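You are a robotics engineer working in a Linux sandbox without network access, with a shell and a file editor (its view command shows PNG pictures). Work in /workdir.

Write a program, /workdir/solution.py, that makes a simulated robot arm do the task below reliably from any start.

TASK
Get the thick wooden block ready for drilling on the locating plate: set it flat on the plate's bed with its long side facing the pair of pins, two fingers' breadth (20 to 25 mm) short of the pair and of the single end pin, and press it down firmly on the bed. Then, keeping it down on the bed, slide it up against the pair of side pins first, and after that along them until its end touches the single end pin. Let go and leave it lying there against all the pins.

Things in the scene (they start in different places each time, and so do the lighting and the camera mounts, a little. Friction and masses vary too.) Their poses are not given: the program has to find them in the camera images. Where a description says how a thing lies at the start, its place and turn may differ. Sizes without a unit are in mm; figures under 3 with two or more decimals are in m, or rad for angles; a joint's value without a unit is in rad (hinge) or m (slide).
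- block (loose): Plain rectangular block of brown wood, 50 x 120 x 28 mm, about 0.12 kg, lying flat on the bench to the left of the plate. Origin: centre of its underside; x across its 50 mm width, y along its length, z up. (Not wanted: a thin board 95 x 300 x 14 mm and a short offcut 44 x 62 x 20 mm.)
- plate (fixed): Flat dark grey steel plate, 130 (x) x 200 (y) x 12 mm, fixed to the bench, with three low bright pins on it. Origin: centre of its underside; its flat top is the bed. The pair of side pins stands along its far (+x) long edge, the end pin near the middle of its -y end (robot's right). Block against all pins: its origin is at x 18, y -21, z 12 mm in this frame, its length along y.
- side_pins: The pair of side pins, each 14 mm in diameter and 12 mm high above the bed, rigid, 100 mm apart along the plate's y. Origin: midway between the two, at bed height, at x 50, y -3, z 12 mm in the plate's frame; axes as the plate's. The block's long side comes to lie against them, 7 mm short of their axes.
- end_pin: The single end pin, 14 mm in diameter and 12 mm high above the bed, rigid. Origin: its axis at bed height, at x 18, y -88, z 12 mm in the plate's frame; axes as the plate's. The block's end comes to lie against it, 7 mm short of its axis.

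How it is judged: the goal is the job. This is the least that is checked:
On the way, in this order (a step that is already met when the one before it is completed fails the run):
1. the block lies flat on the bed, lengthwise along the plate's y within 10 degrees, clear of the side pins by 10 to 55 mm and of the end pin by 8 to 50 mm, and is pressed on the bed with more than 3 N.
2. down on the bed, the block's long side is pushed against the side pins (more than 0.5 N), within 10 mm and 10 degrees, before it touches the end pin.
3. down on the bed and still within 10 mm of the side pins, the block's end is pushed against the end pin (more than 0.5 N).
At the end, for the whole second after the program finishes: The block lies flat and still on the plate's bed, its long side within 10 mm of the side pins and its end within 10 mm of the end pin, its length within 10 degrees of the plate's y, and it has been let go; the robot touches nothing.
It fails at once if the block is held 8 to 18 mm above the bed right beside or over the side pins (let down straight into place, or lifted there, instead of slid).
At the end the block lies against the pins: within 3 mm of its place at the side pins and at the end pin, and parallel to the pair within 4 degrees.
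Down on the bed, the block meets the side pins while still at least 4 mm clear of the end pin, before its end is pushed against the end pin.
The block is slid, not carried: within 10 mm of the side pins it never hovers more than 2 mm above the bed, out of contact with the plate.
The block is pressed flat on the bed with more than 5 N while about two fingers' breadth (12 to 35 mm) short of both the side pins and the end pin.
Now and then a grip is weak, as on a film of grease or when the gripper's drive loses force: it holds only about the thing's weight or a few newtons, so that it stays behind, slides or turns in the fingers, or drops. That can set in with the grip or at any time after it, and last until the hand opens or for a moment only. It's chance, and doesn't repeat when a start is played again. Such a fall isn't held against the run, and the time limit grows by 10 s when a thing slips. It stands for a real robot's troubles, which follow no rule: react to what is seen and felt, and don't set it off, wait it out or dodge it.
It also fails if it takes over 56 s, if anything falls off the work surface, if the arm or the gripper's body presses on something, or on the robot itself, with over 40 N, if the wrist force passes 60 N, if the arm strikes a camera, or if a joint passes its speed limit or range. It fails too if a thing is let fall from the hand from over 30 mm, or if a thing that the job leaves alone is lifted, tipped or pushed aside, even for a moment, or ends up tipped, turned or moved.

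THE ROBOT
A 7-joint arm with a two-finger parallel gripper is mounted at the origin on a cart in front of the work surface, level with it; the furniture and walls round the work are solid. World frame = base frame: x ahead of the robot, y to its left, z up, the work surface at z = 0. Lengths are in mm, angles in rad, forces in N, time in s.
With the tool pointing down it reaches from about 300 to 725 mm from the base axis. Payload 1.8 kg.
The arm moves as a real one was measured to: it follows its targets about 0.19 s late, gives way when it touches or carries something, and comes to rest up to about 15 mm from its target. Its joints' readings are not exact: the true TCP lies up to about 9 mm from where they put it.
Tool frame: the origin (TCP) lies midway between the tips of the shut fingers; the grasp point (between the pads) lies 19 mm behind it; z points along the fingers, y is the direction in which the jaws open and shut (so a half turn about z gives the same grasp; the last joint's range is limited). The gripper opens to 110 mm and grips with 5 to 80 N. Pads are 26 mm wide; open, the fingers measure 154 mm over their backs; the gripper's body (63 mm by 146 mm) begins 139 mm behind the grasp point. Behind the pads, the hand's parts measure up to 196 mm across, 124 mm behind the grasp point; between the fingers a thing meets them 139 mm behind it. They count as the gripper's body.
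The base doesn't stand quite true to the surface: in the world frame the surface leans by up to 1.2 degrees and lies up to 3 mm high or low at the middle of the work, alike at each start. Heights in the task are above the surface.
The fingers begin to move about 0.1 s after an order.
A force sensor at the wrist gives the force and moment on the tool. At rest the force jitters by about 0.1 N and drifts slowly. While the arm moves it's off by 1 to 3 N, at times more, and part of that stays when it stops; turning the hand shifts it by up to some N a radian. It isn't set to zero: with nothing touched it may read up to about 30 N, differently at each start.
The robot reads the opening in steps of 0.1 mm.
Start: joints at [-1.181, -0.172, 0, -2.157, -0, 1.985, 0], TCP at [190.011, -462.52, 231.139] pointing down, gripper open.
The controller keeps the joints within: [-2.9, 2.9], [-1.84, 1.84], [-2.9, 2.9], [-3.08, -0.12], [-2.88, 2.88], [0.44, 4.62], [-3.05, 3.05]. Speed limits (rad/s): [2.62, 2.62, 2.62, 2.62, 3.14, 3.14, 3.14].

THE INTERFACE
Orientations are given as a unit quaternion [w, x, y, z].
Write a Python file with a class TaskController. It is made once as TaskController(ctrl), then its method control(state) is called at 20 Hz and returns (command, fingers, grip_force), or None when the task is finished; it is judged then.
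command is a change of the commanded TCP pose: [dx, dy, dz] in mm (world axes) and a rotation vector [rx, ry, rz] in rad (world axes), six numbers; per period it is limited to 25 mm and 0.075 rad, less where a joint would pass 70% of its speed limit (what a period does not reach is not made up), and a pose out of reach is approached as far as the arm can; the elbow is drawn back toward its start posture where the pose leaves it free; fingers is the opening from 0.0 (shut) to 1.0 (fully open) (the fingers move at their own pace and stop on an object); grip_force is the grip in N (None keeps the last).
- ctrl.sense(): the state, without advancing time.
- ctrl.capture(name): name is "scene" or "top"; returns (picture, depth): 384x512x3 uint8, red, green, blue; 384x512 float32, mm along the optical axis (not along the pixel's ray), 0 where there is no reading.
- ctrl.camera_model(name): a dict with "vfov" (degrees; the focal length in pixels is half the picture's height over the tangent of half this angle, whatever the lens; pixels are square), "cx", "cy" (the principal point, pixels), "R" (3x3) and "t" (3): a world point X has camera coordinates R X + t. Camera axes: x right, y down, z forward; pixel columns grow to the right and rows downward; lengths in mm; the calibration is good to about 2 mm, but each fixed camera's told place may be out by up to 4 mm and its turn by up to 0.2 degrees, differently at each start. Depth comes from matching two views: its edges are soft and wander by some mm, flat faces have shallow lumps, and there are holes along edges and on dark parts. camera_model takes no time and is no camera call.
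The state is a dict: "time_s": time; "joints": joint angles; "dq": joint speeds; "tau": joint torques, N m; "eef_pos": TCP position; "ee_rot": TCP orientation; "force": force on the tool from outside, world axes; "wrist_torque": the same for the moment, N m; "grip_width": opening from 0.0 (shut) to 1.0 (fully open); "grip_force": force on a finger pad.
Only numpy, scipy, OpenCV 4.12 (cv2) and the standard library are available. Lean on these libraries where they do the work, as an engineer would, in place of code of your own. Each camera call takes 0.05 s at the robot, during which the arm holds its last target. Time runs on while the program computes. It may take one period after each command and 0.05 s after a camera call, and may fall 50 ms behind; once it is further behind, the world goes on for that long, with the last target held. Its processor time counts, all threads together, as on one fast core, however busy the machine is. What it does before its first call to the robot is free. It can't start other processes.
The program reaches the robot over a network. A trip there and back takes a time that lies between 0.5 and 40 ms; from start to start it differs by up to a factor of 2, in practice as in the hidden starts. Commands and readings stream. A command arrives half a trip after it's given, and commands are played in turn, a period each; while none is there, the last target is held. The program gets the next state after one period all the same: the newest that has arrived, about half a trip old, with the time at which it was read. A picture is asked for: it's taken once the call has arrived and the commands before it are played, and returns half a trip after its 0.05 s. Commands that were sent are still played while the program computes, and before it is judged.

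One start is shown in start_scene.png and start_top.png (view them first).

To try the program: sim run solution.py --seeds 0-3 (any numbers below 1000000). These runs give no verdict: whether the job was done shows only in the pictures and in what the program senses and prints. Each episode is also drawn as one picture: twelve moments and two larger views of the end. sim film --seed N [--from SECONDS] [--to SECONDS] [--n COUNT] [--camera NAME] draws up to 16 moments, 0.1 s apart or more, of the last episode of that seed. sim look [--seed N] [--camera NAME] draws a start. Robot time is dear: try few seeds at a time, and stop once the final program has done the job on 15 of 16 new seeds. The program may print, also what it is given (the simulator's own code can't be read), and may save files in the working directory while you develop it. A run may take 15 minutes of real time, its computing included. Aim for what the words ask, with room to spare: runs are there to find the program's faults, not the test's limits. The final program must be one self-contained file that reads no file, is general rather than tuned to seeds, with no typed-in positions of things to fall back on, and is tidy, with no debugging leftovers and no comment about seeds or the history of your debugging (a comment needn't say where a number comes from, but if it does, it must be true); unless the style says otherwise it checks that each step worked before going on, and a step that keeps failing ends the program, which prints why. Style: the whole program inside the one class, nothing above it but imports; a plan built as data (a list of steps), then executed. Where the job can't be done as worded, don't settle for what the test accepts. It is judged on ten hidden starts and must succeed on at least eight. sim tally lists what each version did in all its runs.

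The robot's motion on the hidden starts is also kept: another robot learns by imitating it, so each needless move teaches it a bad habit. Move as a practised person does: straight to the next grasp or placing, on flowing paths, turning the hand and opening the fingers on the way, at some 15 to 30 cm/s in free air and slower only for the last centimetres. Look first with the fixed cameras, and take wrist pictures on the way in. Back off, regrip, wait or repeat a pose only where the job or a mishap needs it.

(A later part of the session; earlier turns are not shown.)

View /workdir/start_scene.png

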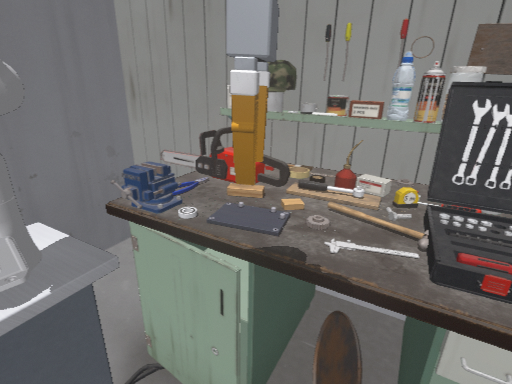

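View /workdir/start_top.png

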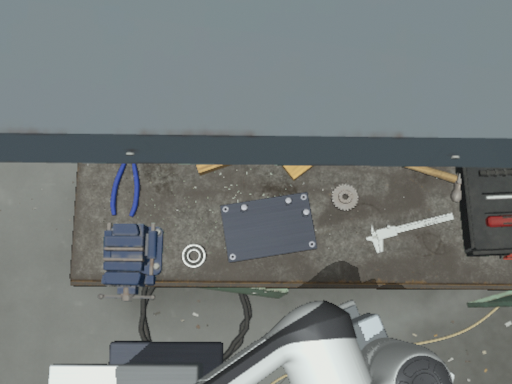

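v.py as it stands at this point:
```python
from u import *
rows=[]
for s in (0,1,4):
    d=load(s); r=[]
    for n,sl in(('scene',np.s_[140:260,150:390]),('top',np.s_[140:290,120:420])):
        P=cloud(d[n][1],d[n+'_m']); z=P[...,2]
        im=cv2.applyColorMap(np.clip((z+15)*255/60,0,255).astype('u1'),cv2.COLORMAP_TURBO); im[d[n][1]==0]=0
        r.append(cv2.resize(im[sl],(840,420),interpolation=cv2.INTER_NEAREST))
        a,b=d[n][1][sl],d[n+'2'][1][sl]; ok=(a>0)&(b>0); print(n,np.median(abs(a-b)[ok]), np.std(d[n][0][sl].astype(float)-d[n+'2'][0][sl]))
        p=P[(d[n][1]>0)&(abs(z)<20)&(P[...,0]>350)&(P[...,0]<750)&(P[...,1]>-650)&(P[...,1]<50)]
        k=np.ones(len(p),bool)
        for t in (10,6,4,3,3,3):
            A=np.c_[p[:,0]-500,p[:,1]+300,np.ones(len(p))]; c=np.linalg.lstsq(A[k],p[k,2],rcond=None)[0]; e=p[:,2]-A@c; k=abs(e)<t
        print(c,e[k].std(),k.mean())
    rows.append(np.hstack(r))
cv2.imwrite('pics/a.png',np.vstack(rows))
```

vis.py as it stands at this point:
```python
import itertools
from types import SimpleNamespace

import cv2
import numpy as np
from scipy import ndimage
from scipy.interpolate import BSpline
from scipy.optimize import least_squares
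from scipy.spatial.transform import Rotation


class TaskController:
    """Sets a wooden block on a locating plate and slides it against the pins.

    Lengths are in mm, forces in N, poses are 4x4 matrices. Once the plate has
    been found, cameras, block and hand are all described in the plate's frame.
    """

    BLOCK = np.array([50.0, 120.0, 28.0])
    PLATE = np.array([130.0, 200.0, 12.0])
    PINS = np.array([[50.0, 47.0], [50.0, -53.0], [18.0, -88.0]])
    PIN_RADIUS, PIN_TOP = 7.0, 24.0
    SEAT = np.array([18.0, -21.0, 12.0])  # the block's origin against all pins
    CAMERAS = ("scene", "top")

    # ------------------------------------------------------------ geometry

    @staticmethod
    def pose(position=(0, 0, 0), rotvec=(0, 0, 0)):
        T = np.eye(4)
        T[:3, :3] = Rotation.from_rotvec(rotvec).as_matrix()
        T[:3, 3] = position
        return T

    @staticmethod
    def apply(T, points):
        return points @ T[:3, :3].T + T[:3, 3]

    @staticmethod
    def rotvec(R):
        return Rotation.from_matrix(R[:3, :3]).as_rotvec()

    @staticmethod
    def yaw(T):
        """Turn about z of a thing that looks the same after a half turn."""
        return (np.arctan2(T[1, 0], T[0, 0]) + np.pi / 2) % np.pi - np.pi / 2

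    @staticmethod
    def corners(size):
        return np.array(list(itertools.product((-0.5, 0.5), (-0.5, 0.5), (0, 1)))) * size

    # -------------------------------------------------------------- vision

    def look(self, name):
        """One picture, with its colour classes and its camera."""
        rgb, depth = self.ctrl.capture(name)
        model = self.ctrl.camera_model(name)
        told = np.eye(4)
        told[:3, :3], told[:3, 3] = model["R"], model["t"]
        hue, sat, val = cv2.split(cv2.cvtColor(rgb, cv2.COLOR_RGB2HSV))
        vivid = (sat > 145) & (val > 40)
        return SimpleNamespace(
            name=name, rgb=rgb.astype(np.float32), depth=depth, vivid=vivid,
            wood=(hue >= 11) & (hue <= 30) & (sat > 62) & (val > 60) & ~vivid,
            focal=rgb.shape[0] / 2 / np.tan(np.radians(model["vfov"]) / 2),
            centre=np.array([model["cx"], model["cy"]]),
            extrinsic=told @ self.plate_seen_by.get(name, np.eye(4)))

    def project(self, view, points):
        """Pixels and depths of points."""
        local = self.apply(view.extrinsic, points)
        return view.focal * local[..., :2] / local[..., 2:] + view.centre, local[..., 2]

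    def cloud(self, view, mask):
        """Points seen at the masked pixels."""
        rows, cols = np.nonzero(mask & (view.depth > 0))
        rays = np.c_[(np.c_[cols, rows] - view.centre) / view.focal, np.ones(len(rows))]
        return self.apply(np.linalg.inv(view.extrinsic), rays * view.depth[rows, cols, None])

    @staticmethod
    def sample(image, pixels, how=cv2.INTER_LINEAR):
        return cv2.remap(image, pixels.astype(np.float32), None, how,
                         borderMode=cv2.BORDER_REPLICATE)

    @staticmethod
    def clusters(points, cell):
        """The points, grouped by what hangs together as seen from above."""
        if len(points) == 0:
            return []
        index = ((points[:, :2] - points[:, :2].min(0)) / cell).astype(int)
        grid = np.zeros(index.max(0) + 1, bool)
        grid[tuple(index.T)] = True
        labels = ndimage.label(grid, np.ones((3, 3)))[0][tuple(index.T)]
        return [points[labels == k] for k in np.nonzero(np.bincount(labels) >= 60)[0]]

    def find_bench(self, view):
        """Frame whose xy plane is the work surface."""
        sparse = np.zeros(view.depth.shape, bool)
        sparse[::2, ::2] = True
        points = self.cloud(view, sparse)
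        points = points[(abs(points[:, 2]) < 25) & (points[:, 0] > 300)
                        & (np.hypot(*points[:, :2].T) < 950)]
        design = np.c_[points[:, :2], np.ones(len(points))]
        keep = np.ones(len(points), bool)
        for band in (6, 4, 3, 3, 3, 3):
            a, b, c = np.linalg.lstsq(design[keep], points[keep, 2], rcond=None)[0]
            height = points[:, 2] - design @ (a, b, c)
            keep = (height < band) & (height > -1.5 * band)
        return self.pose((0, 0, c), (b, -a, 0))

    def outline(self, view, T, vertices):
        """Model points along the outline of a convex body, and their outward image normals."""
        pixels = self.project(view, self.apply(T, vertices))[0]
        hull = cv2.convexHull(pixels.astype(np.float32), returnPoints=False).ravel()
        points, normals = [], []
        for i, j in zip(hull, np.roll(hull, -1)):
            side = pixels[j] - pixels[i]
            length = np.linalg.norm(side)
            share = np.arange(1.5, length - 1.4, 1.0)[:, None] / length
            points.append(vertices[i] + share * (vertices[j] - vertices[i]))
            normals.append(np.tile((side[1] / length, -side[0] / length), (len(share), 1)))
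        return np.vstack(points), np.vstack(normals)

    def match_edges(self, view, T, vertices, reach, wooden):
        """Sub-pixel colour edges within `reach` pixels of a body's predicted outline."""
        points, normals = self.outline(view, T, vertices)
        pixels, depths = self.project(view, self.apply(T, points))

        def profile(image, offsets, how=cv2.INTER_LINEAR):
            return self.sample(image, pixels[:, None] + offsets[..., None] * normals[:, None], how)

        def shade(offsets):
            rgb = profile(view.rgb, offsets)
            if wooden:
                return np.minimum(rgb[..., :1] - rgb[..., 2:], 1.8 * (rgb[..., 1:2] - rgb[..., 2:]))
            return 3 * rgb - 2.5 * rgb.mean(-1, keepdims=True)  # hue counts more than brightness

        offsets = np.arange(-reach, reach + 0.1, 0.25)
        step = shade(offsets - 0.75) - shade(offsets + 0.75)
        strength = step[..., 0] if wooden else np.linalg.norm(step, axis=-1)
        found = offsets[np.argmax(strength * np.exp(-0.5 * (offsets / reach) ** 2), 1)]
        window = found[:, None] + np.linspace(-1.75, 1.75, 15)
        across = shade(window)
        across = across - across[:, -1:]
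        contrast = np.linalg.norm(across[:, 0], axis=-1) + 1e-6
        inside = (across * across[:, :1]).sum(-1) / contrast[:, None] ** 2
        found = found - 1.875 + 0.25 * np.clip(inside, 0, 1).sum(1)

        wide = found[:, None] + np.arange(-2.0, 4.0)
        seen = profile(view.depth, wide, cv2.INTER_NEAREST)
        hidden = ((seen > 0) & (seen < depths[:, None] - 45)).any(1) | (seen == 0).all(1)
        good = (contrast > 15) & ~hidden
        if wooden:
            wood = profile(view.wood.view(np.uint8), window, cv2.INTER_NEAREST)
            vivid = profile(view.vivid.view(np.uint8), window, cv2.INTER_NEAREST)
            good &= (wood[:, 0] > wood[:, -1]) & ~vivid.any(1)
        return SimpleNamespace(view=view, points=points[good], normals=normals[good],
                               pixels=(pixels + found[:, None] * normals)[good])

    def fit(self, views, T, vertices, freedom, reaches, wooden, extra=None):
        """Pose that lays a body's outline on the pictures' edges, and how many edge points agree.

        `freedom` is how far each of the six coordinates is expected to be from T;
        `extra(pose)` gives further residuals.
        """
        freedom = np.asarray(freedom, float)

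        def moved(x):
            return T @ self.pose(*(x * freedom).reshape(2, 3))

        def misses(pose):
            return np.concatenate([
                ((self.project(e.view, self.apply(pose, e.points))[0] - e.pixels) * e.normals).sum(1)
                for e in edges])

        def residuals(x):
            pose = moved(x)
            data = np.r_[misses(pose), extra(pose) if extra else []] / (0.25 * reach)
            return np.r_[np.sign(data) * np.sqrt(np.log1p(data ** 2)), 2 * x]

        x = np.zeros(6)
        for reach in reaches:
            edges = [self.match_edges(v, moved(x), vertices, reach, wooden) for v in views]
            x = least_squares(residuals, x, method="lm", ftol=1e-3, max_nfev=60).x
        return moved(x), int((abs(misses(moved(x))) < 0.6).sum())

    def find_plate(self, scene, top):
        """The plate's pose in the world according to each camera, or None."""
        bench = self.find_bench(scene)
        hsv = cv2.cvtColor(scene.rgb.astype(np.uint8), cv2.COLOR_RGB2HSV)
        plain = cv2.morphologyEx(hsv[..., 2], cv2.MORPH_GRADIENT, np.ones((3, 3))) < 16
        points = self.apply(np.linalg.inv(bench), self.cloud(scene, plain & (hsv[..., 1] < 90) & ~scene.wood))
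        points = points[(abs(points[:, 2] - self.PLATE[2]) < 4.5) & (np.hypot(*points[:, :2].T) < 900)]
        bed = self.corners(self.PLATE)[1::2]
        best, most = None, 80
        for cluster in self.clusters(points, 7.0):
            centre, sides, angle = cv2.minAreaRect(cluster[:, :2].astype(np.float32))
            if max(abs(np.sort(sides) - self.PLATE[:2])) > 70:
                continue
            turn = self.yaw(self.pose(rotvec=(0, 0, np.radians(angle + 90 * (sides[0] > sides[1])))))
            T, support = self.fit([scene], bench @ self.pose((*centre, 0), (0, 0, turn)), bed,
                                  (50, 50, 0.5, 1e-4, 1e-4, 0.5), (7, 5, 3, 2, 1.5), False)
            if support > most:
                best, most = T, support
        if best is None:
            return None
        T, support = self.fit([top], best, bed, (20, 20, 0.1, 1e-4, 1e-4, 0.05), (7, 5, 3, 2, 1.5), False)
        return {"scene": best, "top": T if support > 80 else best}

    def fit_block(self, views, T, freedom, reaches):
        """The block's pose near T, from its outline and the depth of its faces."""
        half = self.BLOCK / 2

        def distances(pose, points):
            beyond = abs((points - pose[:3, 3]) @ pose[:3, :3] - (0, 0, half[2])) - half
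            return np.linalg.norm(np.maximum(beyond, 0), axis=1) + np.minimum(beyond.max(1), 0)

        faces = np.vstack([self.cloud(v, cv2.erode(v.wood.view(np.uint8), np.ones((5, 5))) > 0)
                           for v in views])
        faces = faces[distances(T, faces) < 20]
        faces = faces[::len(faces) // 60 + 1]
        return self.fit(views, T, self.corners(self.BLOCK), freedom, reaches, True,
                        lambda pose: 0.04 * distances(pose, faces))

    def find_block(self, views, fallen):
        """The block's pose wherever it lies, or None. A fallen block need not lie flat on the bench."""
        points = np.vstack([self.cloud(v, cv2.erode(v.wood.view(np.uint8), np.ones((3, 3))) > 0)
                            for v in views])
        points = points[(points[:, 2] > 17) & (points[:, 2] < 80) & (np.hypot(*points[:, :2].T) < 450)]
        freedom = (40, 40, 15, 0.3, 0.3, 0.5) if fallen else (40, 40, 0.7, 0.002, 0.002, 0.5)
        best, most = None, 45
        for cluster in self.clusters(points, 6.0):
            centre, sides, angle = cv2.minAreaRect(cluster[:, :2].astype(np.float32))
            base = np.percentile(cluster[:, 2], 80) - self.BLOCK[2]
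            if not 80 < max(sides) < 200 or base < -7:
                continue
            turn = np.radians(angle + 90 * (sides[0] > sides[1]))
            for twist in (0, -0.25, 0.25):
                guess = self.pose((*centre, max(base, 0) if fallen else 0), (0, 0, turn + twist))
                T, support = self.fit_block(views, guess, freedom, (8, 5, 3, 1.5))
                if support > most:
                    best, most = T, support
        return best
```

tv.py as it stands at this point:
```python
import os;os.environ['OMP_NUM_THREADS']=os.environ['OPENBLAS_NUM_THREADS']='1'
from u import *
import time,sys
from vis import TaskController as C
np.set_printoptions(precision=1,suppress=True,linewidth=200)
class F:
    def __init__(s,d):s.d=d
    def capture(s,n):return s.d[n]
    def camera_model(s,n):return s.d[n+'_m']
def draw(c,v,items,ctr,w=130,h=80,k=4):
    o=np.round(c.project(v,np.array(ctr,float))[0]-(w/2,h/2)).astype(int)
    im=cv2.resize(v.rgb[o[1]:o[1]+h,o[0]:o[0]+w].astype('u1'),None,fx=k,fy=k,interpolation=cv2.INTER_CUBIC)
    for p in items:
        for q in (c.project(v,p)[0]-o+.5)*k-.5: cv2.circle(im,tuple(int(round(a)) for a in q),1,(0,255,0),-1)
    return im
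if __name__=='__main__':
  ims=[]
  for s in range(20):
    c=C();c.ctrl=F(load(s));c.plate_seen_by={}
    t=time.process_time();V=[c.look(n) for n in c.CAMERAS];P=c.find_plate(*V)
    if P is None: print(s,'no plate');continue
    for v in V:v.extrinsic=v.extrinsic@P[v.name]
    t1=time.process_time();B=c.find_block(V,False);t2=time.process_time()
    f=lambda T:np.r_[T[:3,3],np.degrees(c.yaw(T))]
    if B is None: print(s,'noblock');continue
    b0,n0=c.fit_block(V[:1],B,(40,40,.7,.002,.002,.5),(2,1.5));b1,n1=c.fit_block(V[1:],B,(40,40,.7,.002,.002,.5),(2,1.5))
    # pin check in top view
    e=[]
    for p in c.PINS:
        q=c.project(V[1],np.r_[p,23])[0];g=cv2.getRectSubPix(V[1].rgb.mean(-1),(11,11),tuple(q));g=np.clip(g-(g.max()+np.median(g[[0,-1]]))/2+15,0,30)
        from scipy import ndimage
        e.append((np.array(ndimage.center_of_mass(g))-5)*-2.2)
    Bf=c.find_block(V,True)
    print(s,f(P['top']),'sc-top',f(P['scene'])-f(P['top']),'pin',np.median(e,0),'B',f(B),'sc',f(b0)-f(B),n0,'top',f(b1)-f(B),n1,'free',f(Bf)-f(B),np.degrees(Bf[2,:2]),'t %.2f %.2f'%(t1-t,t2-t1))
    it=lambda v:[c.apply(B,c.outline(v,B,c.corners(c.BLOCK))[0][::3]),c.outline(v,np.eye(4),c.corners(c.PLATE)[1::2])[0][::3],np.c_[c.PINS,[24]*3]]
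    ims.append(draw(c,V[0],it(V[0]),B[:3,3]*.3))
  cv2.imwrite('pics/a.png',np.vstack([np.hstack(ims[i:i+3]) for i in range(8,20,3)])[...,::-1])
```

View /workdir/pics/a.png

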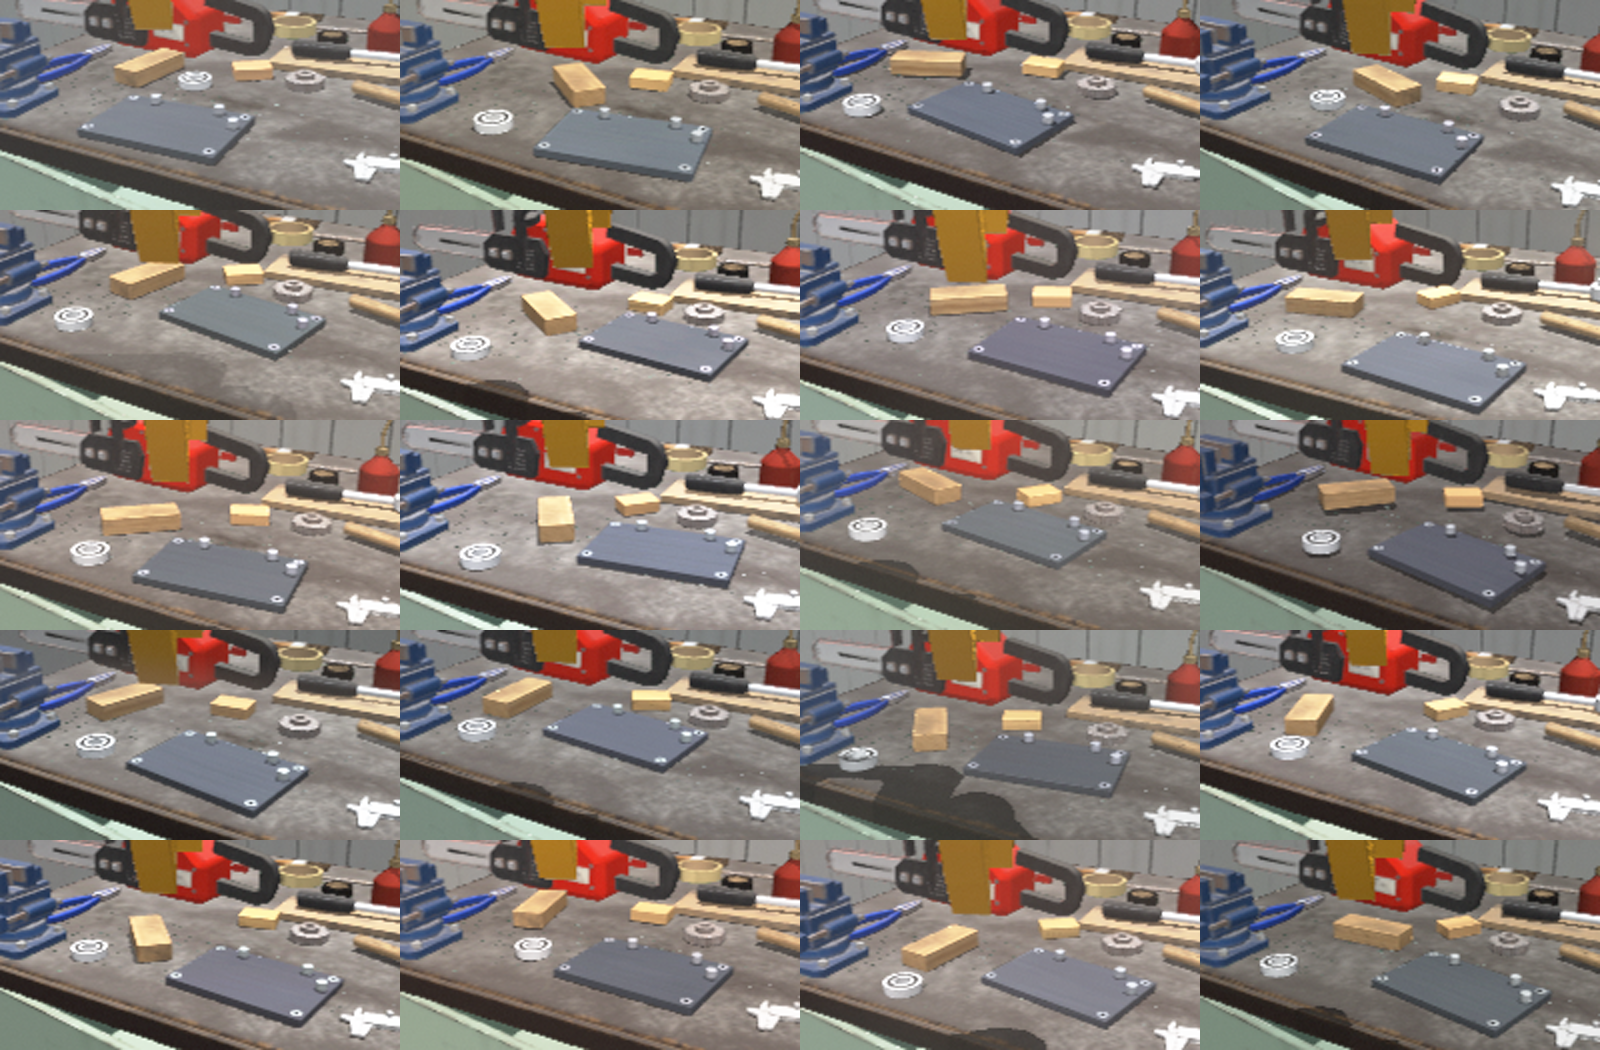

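```bash
cd /workdir; cat > v.py <<'E'
from tv import *
rows=[]
for s in (5,9,14,17,11):
    c=C();c.ctrl=F(load(s));c.plate_seen_by={}
    v=c.look('scene');t=c.look('top');sl=np.s_[160:250,185:325]
    m=np.stack([v.wood,v.vivid,v.depth==0],-1)[sl]*255
    rows.append(np.hstack([cv2.resize(a.astype('u1'),None,fx=4,fy=4,interpolation=cv2.INTER_NEAREST) for a in (v.rgb[sl],m,t.rgb[175:265,200:340])]))
cv2.imwrite('pics/a.png',np.vstack(rows)[...,::-1])
from scipy import ndimage
E=[]
for s in (0,1,2,3,6,7,8,11,12,15,19):
    c=C();c.ctrl=F(load(s));c.plate_seen_by={}
    V=[c.look(n) for n in c.CAMERAS];P=c.find_plate(*V);v=V[1];v.extrinsic=v.extrinsic@P['top'];e=[]
    for p in [(55,90,12),(55,-90,12),(-55,90,12),(-55,-90,12),(50,47,23),(50,-53,23),(18,-88,23)]:
        g=np.mgrid[-11:11.1:.5,-11:11.1:.5];X=np.stack([g[0],g[1],0*g[0]],-1)+p
        im=c.sample(v.rgb.mean(-1),c.project(v,X)[0]);w=ndimage.binary_fill_holes(im>im.max()*.6+.4*np.percentile(im,30))
        e.append([g[0][w].mean(),g[1][w].mean(),np.sqrt(w.sum()/4/np.pi)])
    E.append(e)
print(np.median(E,0),np.std(E,0))
E
python3 v.py
```

View /workdir/pics/a.png

```text
[[-0.8 -1.1  6.6]
 [-0.8  0.8  6.6]
 [ 1.2 -1.   6.7]
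 [ 1.3  0.7  6.6]
 [ 0.3 -0.1  6.1]
 [ 0.4 -0.3  6.1]
 [ 0.4 -0.3  6.1]] [[0.2 0.2 0.1]
 [0.2 0.2 0.4]
 [0.1 0.2 0.1]
 [0.2 0.2 0.1]
 [0.2 0.3 0.1]
 [0.2 0.3 0.2]
 [0.2 0.3 0.1]]
```

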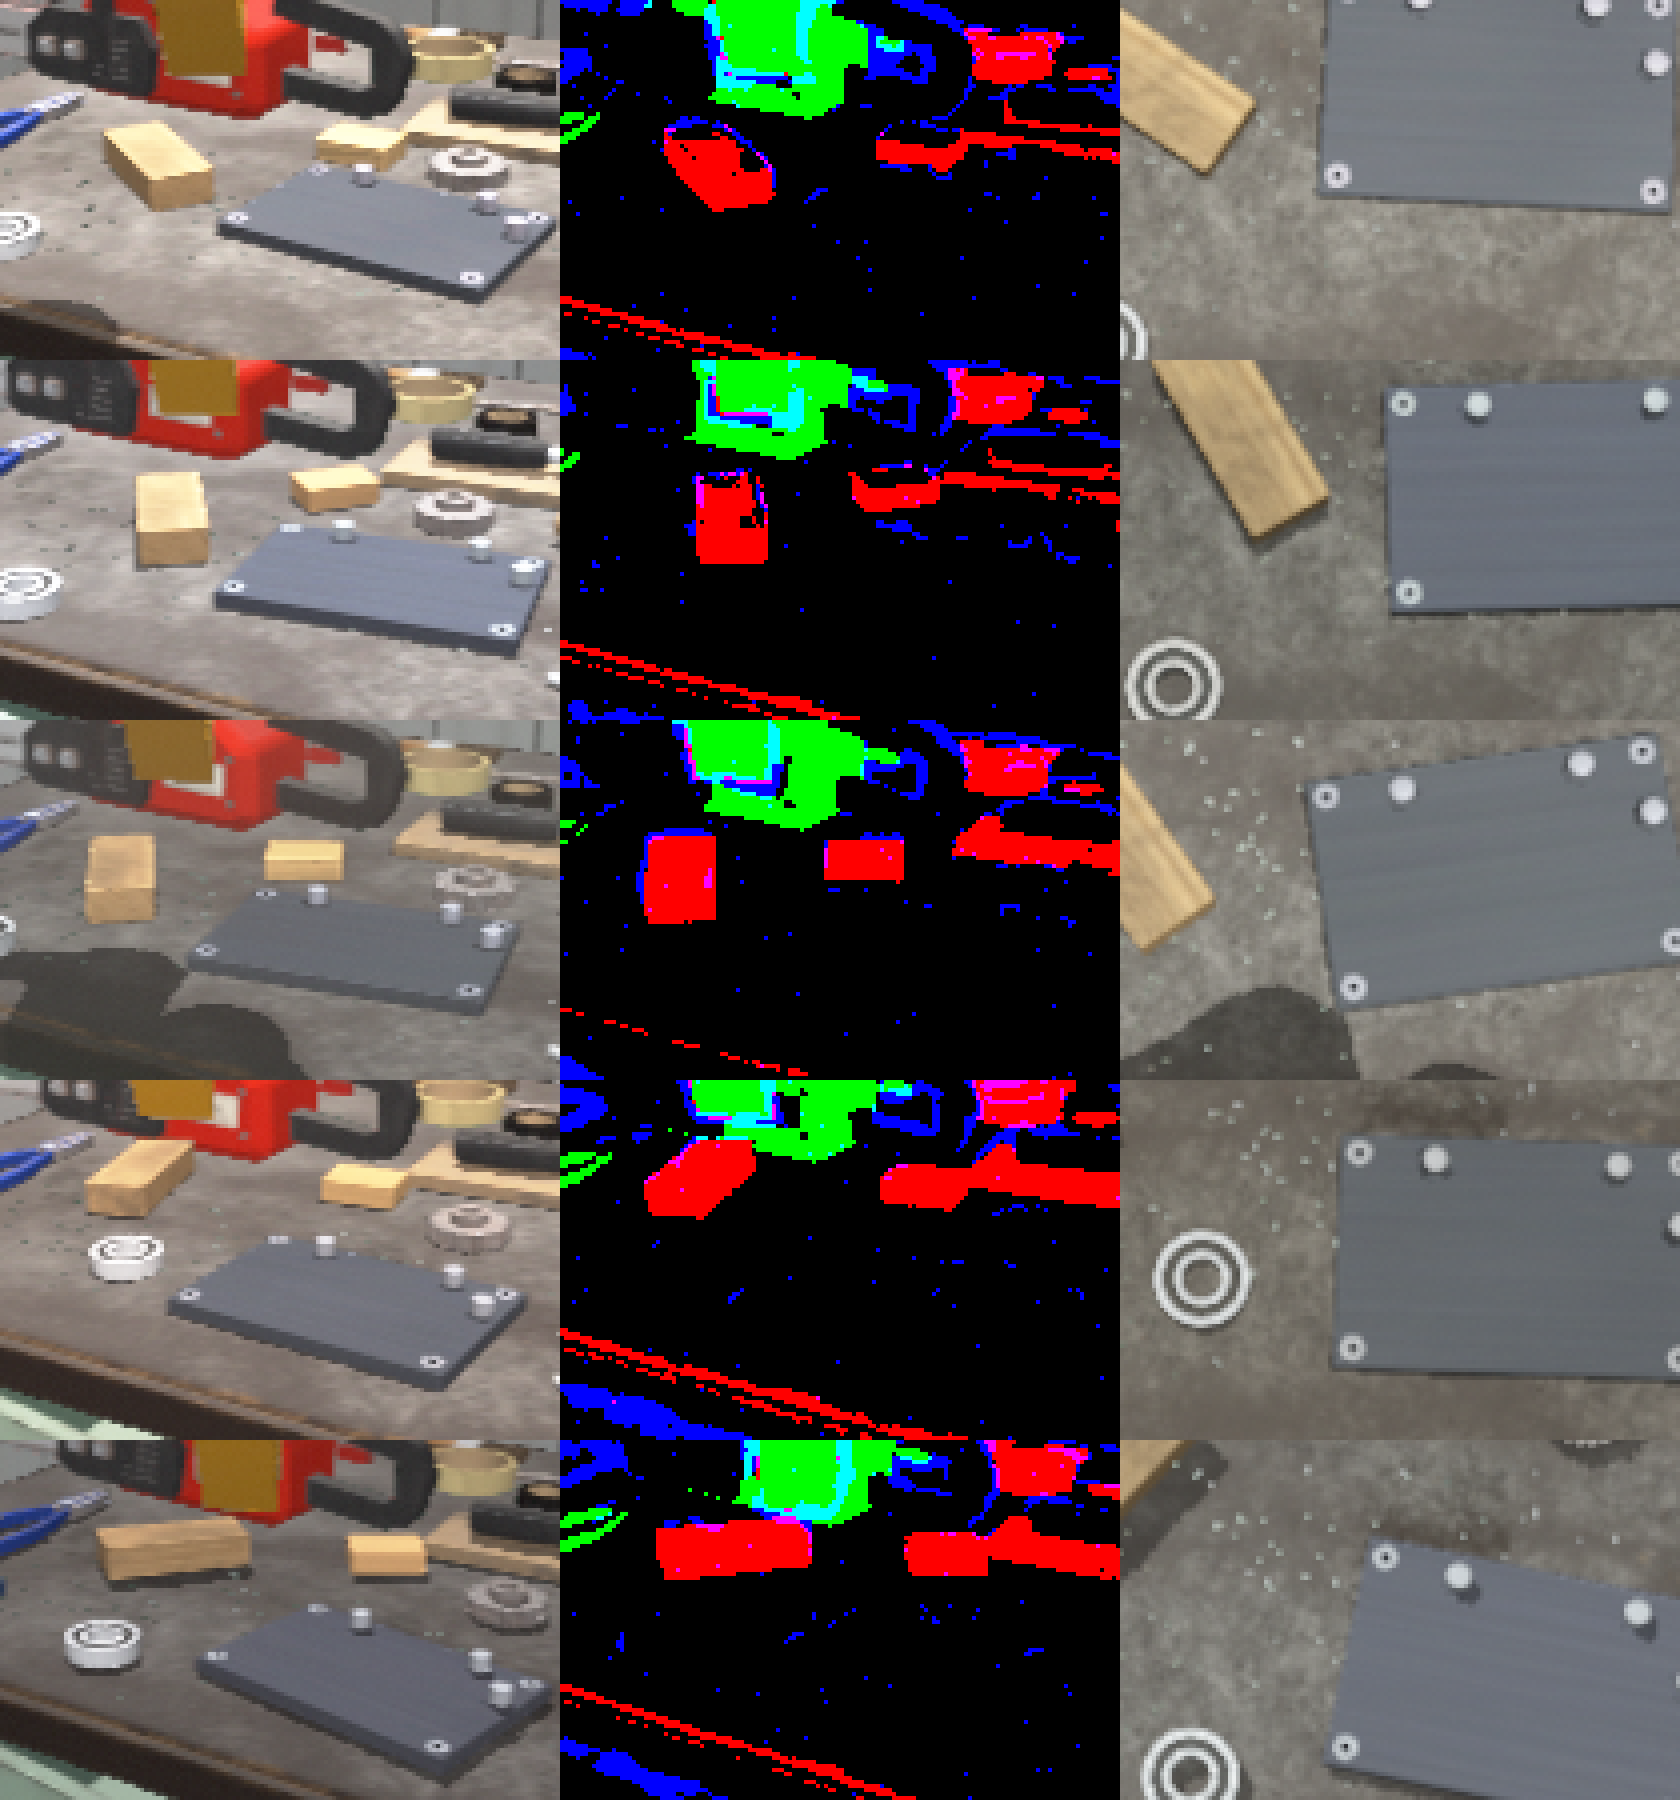

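```bash
cd /workdir; python3 - <<'E'
h=open('head.txt').read()
h=h.replace("    PIN_RADIUS,","    BOLTS = np.array([[54.0, 89.0], [54.0, -89.0], [-54.0, 89.0], [-54.0, -89.0]])\n    PIN_RADIUS,")
open('head.txt','w').write(h)
t=open('vision.txt').read()
t=t.replace("""        return SimpleNamespace(
            name=name,""","""        tinted = (sat > 62) | ((sat > 36) & (val > 240))
        return SimpleNamespace(
            name=name,""").replace("(hue <= 30) & (sat > 62) & (val > 60)","(hue <= 31) & tinted & (val > 50)")
t=t.replace("def fit(self, views, T, vertices,","def fit(self, views, T, shapes,").replace("[self.match_edges(v, moved(x), vertices, reach, wooden) for v in views]","[self.match_edges(v, moved(x), s, reach, wooden) for v in views for s in shapes]")
t=t.replace("self.fit(views, T, self.corners(self.BLOCK),","self.fit(views, T, [self.corners(self.BLOCK)],")
a=t.index("    def find_plate");b=t.index("    def fit_block")
t=t[:a]+'''    def fit_plate(self, view, T, span):
        """The plate's pose near T: first by its bright pins and bolt heads, then by its edges."""
        marks = np.r_[np.c_[self.PINS, [self.PIN_TOP] * 3], np.c_[self.BOLTS, [self.PLATE[2]] * 4]]
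        bright = cv2.morphologyEx(view.rgb[..., 2], cv2.MORPH_TOPHAT, np.ones((9, 9)))
        bright = np.sqrt(cv2.GaussianBlur(bright, (0, 0), 1.3))
        grid = np.arange(-30, 31, 1.0)
        shifts = np.stack(np.meshgrid(grid, grid, [0.0]), -1).reshape(-1, 1, 3)
        trials = []
        for turn in np.arange(-span, span, 0.01):
            points = self.apply(T, self.apply(self.pose(rotvec=(0, 0, turn)), marks) + shifts)
            score = self.sample(bright, self.project(view, points)[0]).sum(1)
            trials.append((score.max(), self.pose(shifts[score.argmax(), 0], (0, 0, turn))))
        T = T @ max(trials, key=lambda trial: trial[0])[1]
        body = self.corners(self.PLATE)
        shapes = [body[1::2], body] if view.name == "scene" else [body[1::2]]
        return self.fit([view], T, shapes, (10, 10, 1.0, 1e-4, 1e-4, 0.1), (1.5, 1.25, 1), False)

    def find_plate(self, scene, top):
        """The plate's pose in the world according to each camera, or None."""
        bench = self.find_bench(scene)
        plain = cv2.morphologyEx(scene.rgb.max(-1), cv2.MORPH_GRADIENT, np.ones((3, 3))) < 16
        points = self.apply(np.linalg.inv(bench), self.cloud(scene, plain & ~scene.vivid & ~scene.wood))
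        points = points[(abs(points[:, 2] - self.PLATE[2]) < 4.5) & (np.hypot(*points[:, :2].T) < 900)]
        best, most = None, 100
        for cluster in self.clusters(points, 7.0):
            centre, sides, angle = cv2.minAreaRect(cluster[:, :2].astype(np.float32))
            if max(abs(np.sort(sides) - self.PLATE[:2])) > 70:
                continue
            turn = self.yaw(self.pose(rotvec=(0, 0, np.radians(angle + 90 * (sides[0] > sides[1])))))
            T, support = self.fit_plate(scene, bench @ self.pose((*centre, 0), (0, 0, turn)), 0.25)
            if support > most:
                best, most = T, support
        if best is None:
            return None
        T, support = self.fit_plate(top, best, 0.04)
        return {"scene": best, "top": T if support > 80 else best}

'''+t[b:]
t=t.replace("if not 80 < max(sides) < 200 or base < -7:","if not 65 < max(sides) < 200:").replace("points[:, 2] > 17","points[:, 2] > 15")
open('vision.txt','w').write(t)
E
cat head.txt vision.txt > vis.py; sed -i 's/range(8,20,3)/range(len(ims)-12,len(ims),3)/' tv.py; python3 tv.py
```

View /workdir/pics/a.png

```text
0 [ 419.9 -292.3   -1.2    2.6] sc-top [-1.7 -2.   1.9 -0.1] pin [0.2 0.5] B [179.4 137.1  -0.3  80.5] sc [-2.2  0.2  0.1 -0.1] 56 top [ 0.3 -0.4 -0.  -0.4] 54 free [ 0.1  0.  -0.1 -0.1] [ 0.  -0.1] t 0.16 0.05
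1 [ 435.2 -358.9   -4.    10.3] sc-top [ 5.7 -4.7  1.2 -0.4] pin [ 0.7 -0.5] B [151.3 127.6  -0.8 -50.3] sc [-2.7 -0.   0.2 -0.9] 49 top [ 0.5 -0.5 -0.  -0.8] 63 free [ 0.5 -0.3 -0.9 -0.1] [-2.1  0. ] t 0.15 0.06
2 [ 472.1 -306.8   -3.4   -9.4] sc-top [-1.9  4.4 -0.4 -0.2] pin [0.5 0.4] B [ 76.8 203.    0.4  34.4] sc [-0.4  1.8 -0.1 -0.3] 76 top [ 0.1 -0.2 -0.1 -0.1] 87 free [-0.4  0.   0.1  0.2] [-1.7  0.5] t 0.15 0.06
3 [ 424.9 -320.    -4.3    1.9] sc-top [ 3.2  7.   0.9 -0.4] pin [ 0.3 -0.3] B [149.9 106.1  -0.7 -21.7] sc [-2.7  1.2  0.2 -1.5] 68 top [ 0.2 -0.4  0.  -0.3] 54 free [ 0.   0.1 -0.9 -0.2] [2.5 0.8] t 0.15 0.05
4 [ 517.1 -354.3   -3.4   -9.4] sc-top [ 7.5  1.9  1.2 -0.4] pin [ 0.6 -0.6] B [ 21.6 201.    0.3  88.8] sc [-4.2  0.6  0.2 -1.4] 60 top [ 0.4 -1.3 -0.  -1.9] 41 free [ 0.3 -1.3  2.2 -2.4] [ 4.3 -3.4] t 0.15 0.06
5 [ 521.  -376.1   -1.8   -5. ] sc-top [ 5.7  1.2  0.5 -0.9] pin [ 0.7 -0.5] B [ -2.9 201.6  -0.2 -31.6] sc [-3.6  2.2  0.3 -0.1] 53 top [ 0.3 -0.2 -0.3  0.1] 118 free [ 0.9 -0.6 -0.2 -0. ] [-3.5  0.3] t 0.15 0.06
6 [ 478.9 -390.5   -2.9   -2.8] sc-top [ 4.1  4.7  1.6 -0.1] pin [ 0.6 -0.5] B [ 82.  203.2  -0.4  38.6] sc [-1.9 -1.2  0.4 -0.5] 76 top [ 0.4  0.1  0.3 -0. ] 43 free [-1.3 -0.5 -0.   3.5] [-1.3  1.6] t 0.15 0.07
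7 [ 431.7 -397.1   -6.2   -6.3] sc-top [ 1.6  1.9  0.4 -0.4] pin [ 0.6 -0.7] B [ 98.7 275.2  -0.4  18.4] sc [-2.8  1.7  0.4 -0.4] 82 top [ 0.9 -0.   0.2 -0.4] 33 free [-1.2  0.1  0.   1.5] [-1.6  0.7] t 0.15 0.06
8 [ 431.6 -373.7   -2.6    6.5] sc-top [ 6.3  2.9  1.  -0.2] pin [ 0.8 -0.3] B [104.9 177.9   0.1  34.7] sc [-1.3  1.3  0.1  0.9] 89 top [ 0.  -0.1  0.1 -0.1] 90 free [0.1 0.3 3.  0.4] [ 6.5 -0.1] t 0.14 0.07
9 [ 508.5 -396.4   -2.5    6.3] sc-top [-3.9  1.2  1.7 -0.1] pin [ 0.6 -0.3] B [ 43.7 182.3   0.4 -61.7] sc [-1.9  1.8  0.4  0.8] 54 top [-1.7 -1.   0.   0.1] 123 free [-2.1 -1.2  1.1 -0. ] [-0.8  0.4] t 0.15 0.07
10 [ 507.5 -331.9   -0.3   -8.1] sc-top [ 4.1  0.9  1.4 -0.5] pin [ 0.4 -0.4] B [ 41.6 226.   -0.5 -14.2] sc [-2.6  2.2  0.2 -0.2] 67 top [ 0.2 -0.2 -0.  -0.1] 66 free [ 0.1 -0.  -0.4 -0.2] [-0.2  1.1] t 0.15 0.05
11 [ 450.9 -384.2   -5.6  -10.8] sc-top [2.7 2.8 1.7 0.1] pin [0.5 0.1] B [ 67.3 256.3   0.4  60. ] sc [ 1.1 -0.6  0.2 -0.9] 71 top [-0.   0.1 -0.2  0. ] 106 free [-0.1 -0.2  0.2  0.2] [-0.7  0.3] t 0.15 0.06
12 [ 433.8 -352.3   -6.7   -7.5] sc-top [ 5.7  0.5  1.3 -0.1] pin [ 0.4 -0.7] B [ 92.7 257.6   0.   80.1] sc [-1.6  0.2  0.1 -0.2] 70 top [ 0.2 -0.   0.1  0. ] 60 free [0.1 0.1 1.  0. ] [ 5.3 -1.7] t 0.15 0.06
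13 [ 522.8 -331.5   -1.1   -5.5] sc-top [ 0.   2.2  0.7 -0.2] pin [ 0.  -0.4] B [  9.5 213.9   0.3 -84.1] sc [-1.2  0.9 -0.   0. ] 77 top [ 0.2 -0.3  0.   0.1] 82 free [-0.2  0.3 -0.3  0. ] [2.4 1. ] t 0.15 0.06
14 [ 500.9 -367.6    1.     8.4] sc-top [ 2.6 -2.1 -1.  -0.9] pin [ 0.5 -0.8] B [ 47.3 205.5  -0.  -62.9] sc [-1.3  3.2  0.2  0.6] 54 top [ 0.1 -0.  -0.3  0.1] 142 free [-0.3  0.  -0.1 -0.1] [0.7 1.3] t 0.15 0.06
15 [ 466.6 -376.1   -5.2  -10.3] sc-top [ 6.  -3.1  0.9 -0.4] pin [ 0.7 -0.6] B [  0.1 252.3   0.7 -56.3] sc [-1.5  1.7  0.2  0.9] 56 top [ 0.2  0.  -0.3  0. ] 123 free [-0.4 -0.2  0.9  0. ] [0.4 0.7] t 0.15 0.06
16 [ 452.6 -403.8   -4.5   -3.6] sc-top [ 6.9  6.  -0.  -0.1] pin [ 0.8 -0.5] B [ 24.6 200.4   0.5 -42.7] sc [-0.5  0.5  0.3  0.2] 54 top [-0.1 -0.2  0.2  0. ] 127 free [-0.5 -0.8  0.7 -0. ] [-0.7  0.7] t 0.15 0.13
17 [ 455.9 -377.7   -4.5   -3.2] sc-top [10.   3.9  0.6  0. ] pin [ 0.9 -0.1] B [111.2 265.7   0.4 -71.1] sc [-0.3  1.1  0.1 -1.1] 53 top [ 3.8 -1.1 -0.  -2.6] 29 free [-0.9 -0.2  0.2 -0. ] [1.1 0.9] t 0.28 0.05
18 [ 491.6 -384.1   -6.2   -9.5] sc-top [ 4.1 -5.1  1.2 -0.2] pin [ 0.6 -0. ] B [-28.4 214.3   0.7 -86.3] sc [ 0.2  1.7 -0.   0.7] 87 top [ 0.4 -0.3 -0.4  0.1] 139 free [-0.3  0.3  0.1  0.1] [2.7 0.8] t 0.16 0.06
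19 [ 462.  -395.2   -7.2  -10. ] sc-top [-0.3 -0.8  0.8 -0.2] pin [ 0.3 -0.6] B [ 56.6 218.2   0.3  13.4] sc [-0.9  1.5  0.1 -1.1] 84 top [ 0.1 -0.1 -0.2 -0. ] 132 free [ 0.2 -0.   0.5 -0. ] [ 0.9 -0.2] t 0.16 0.06
```

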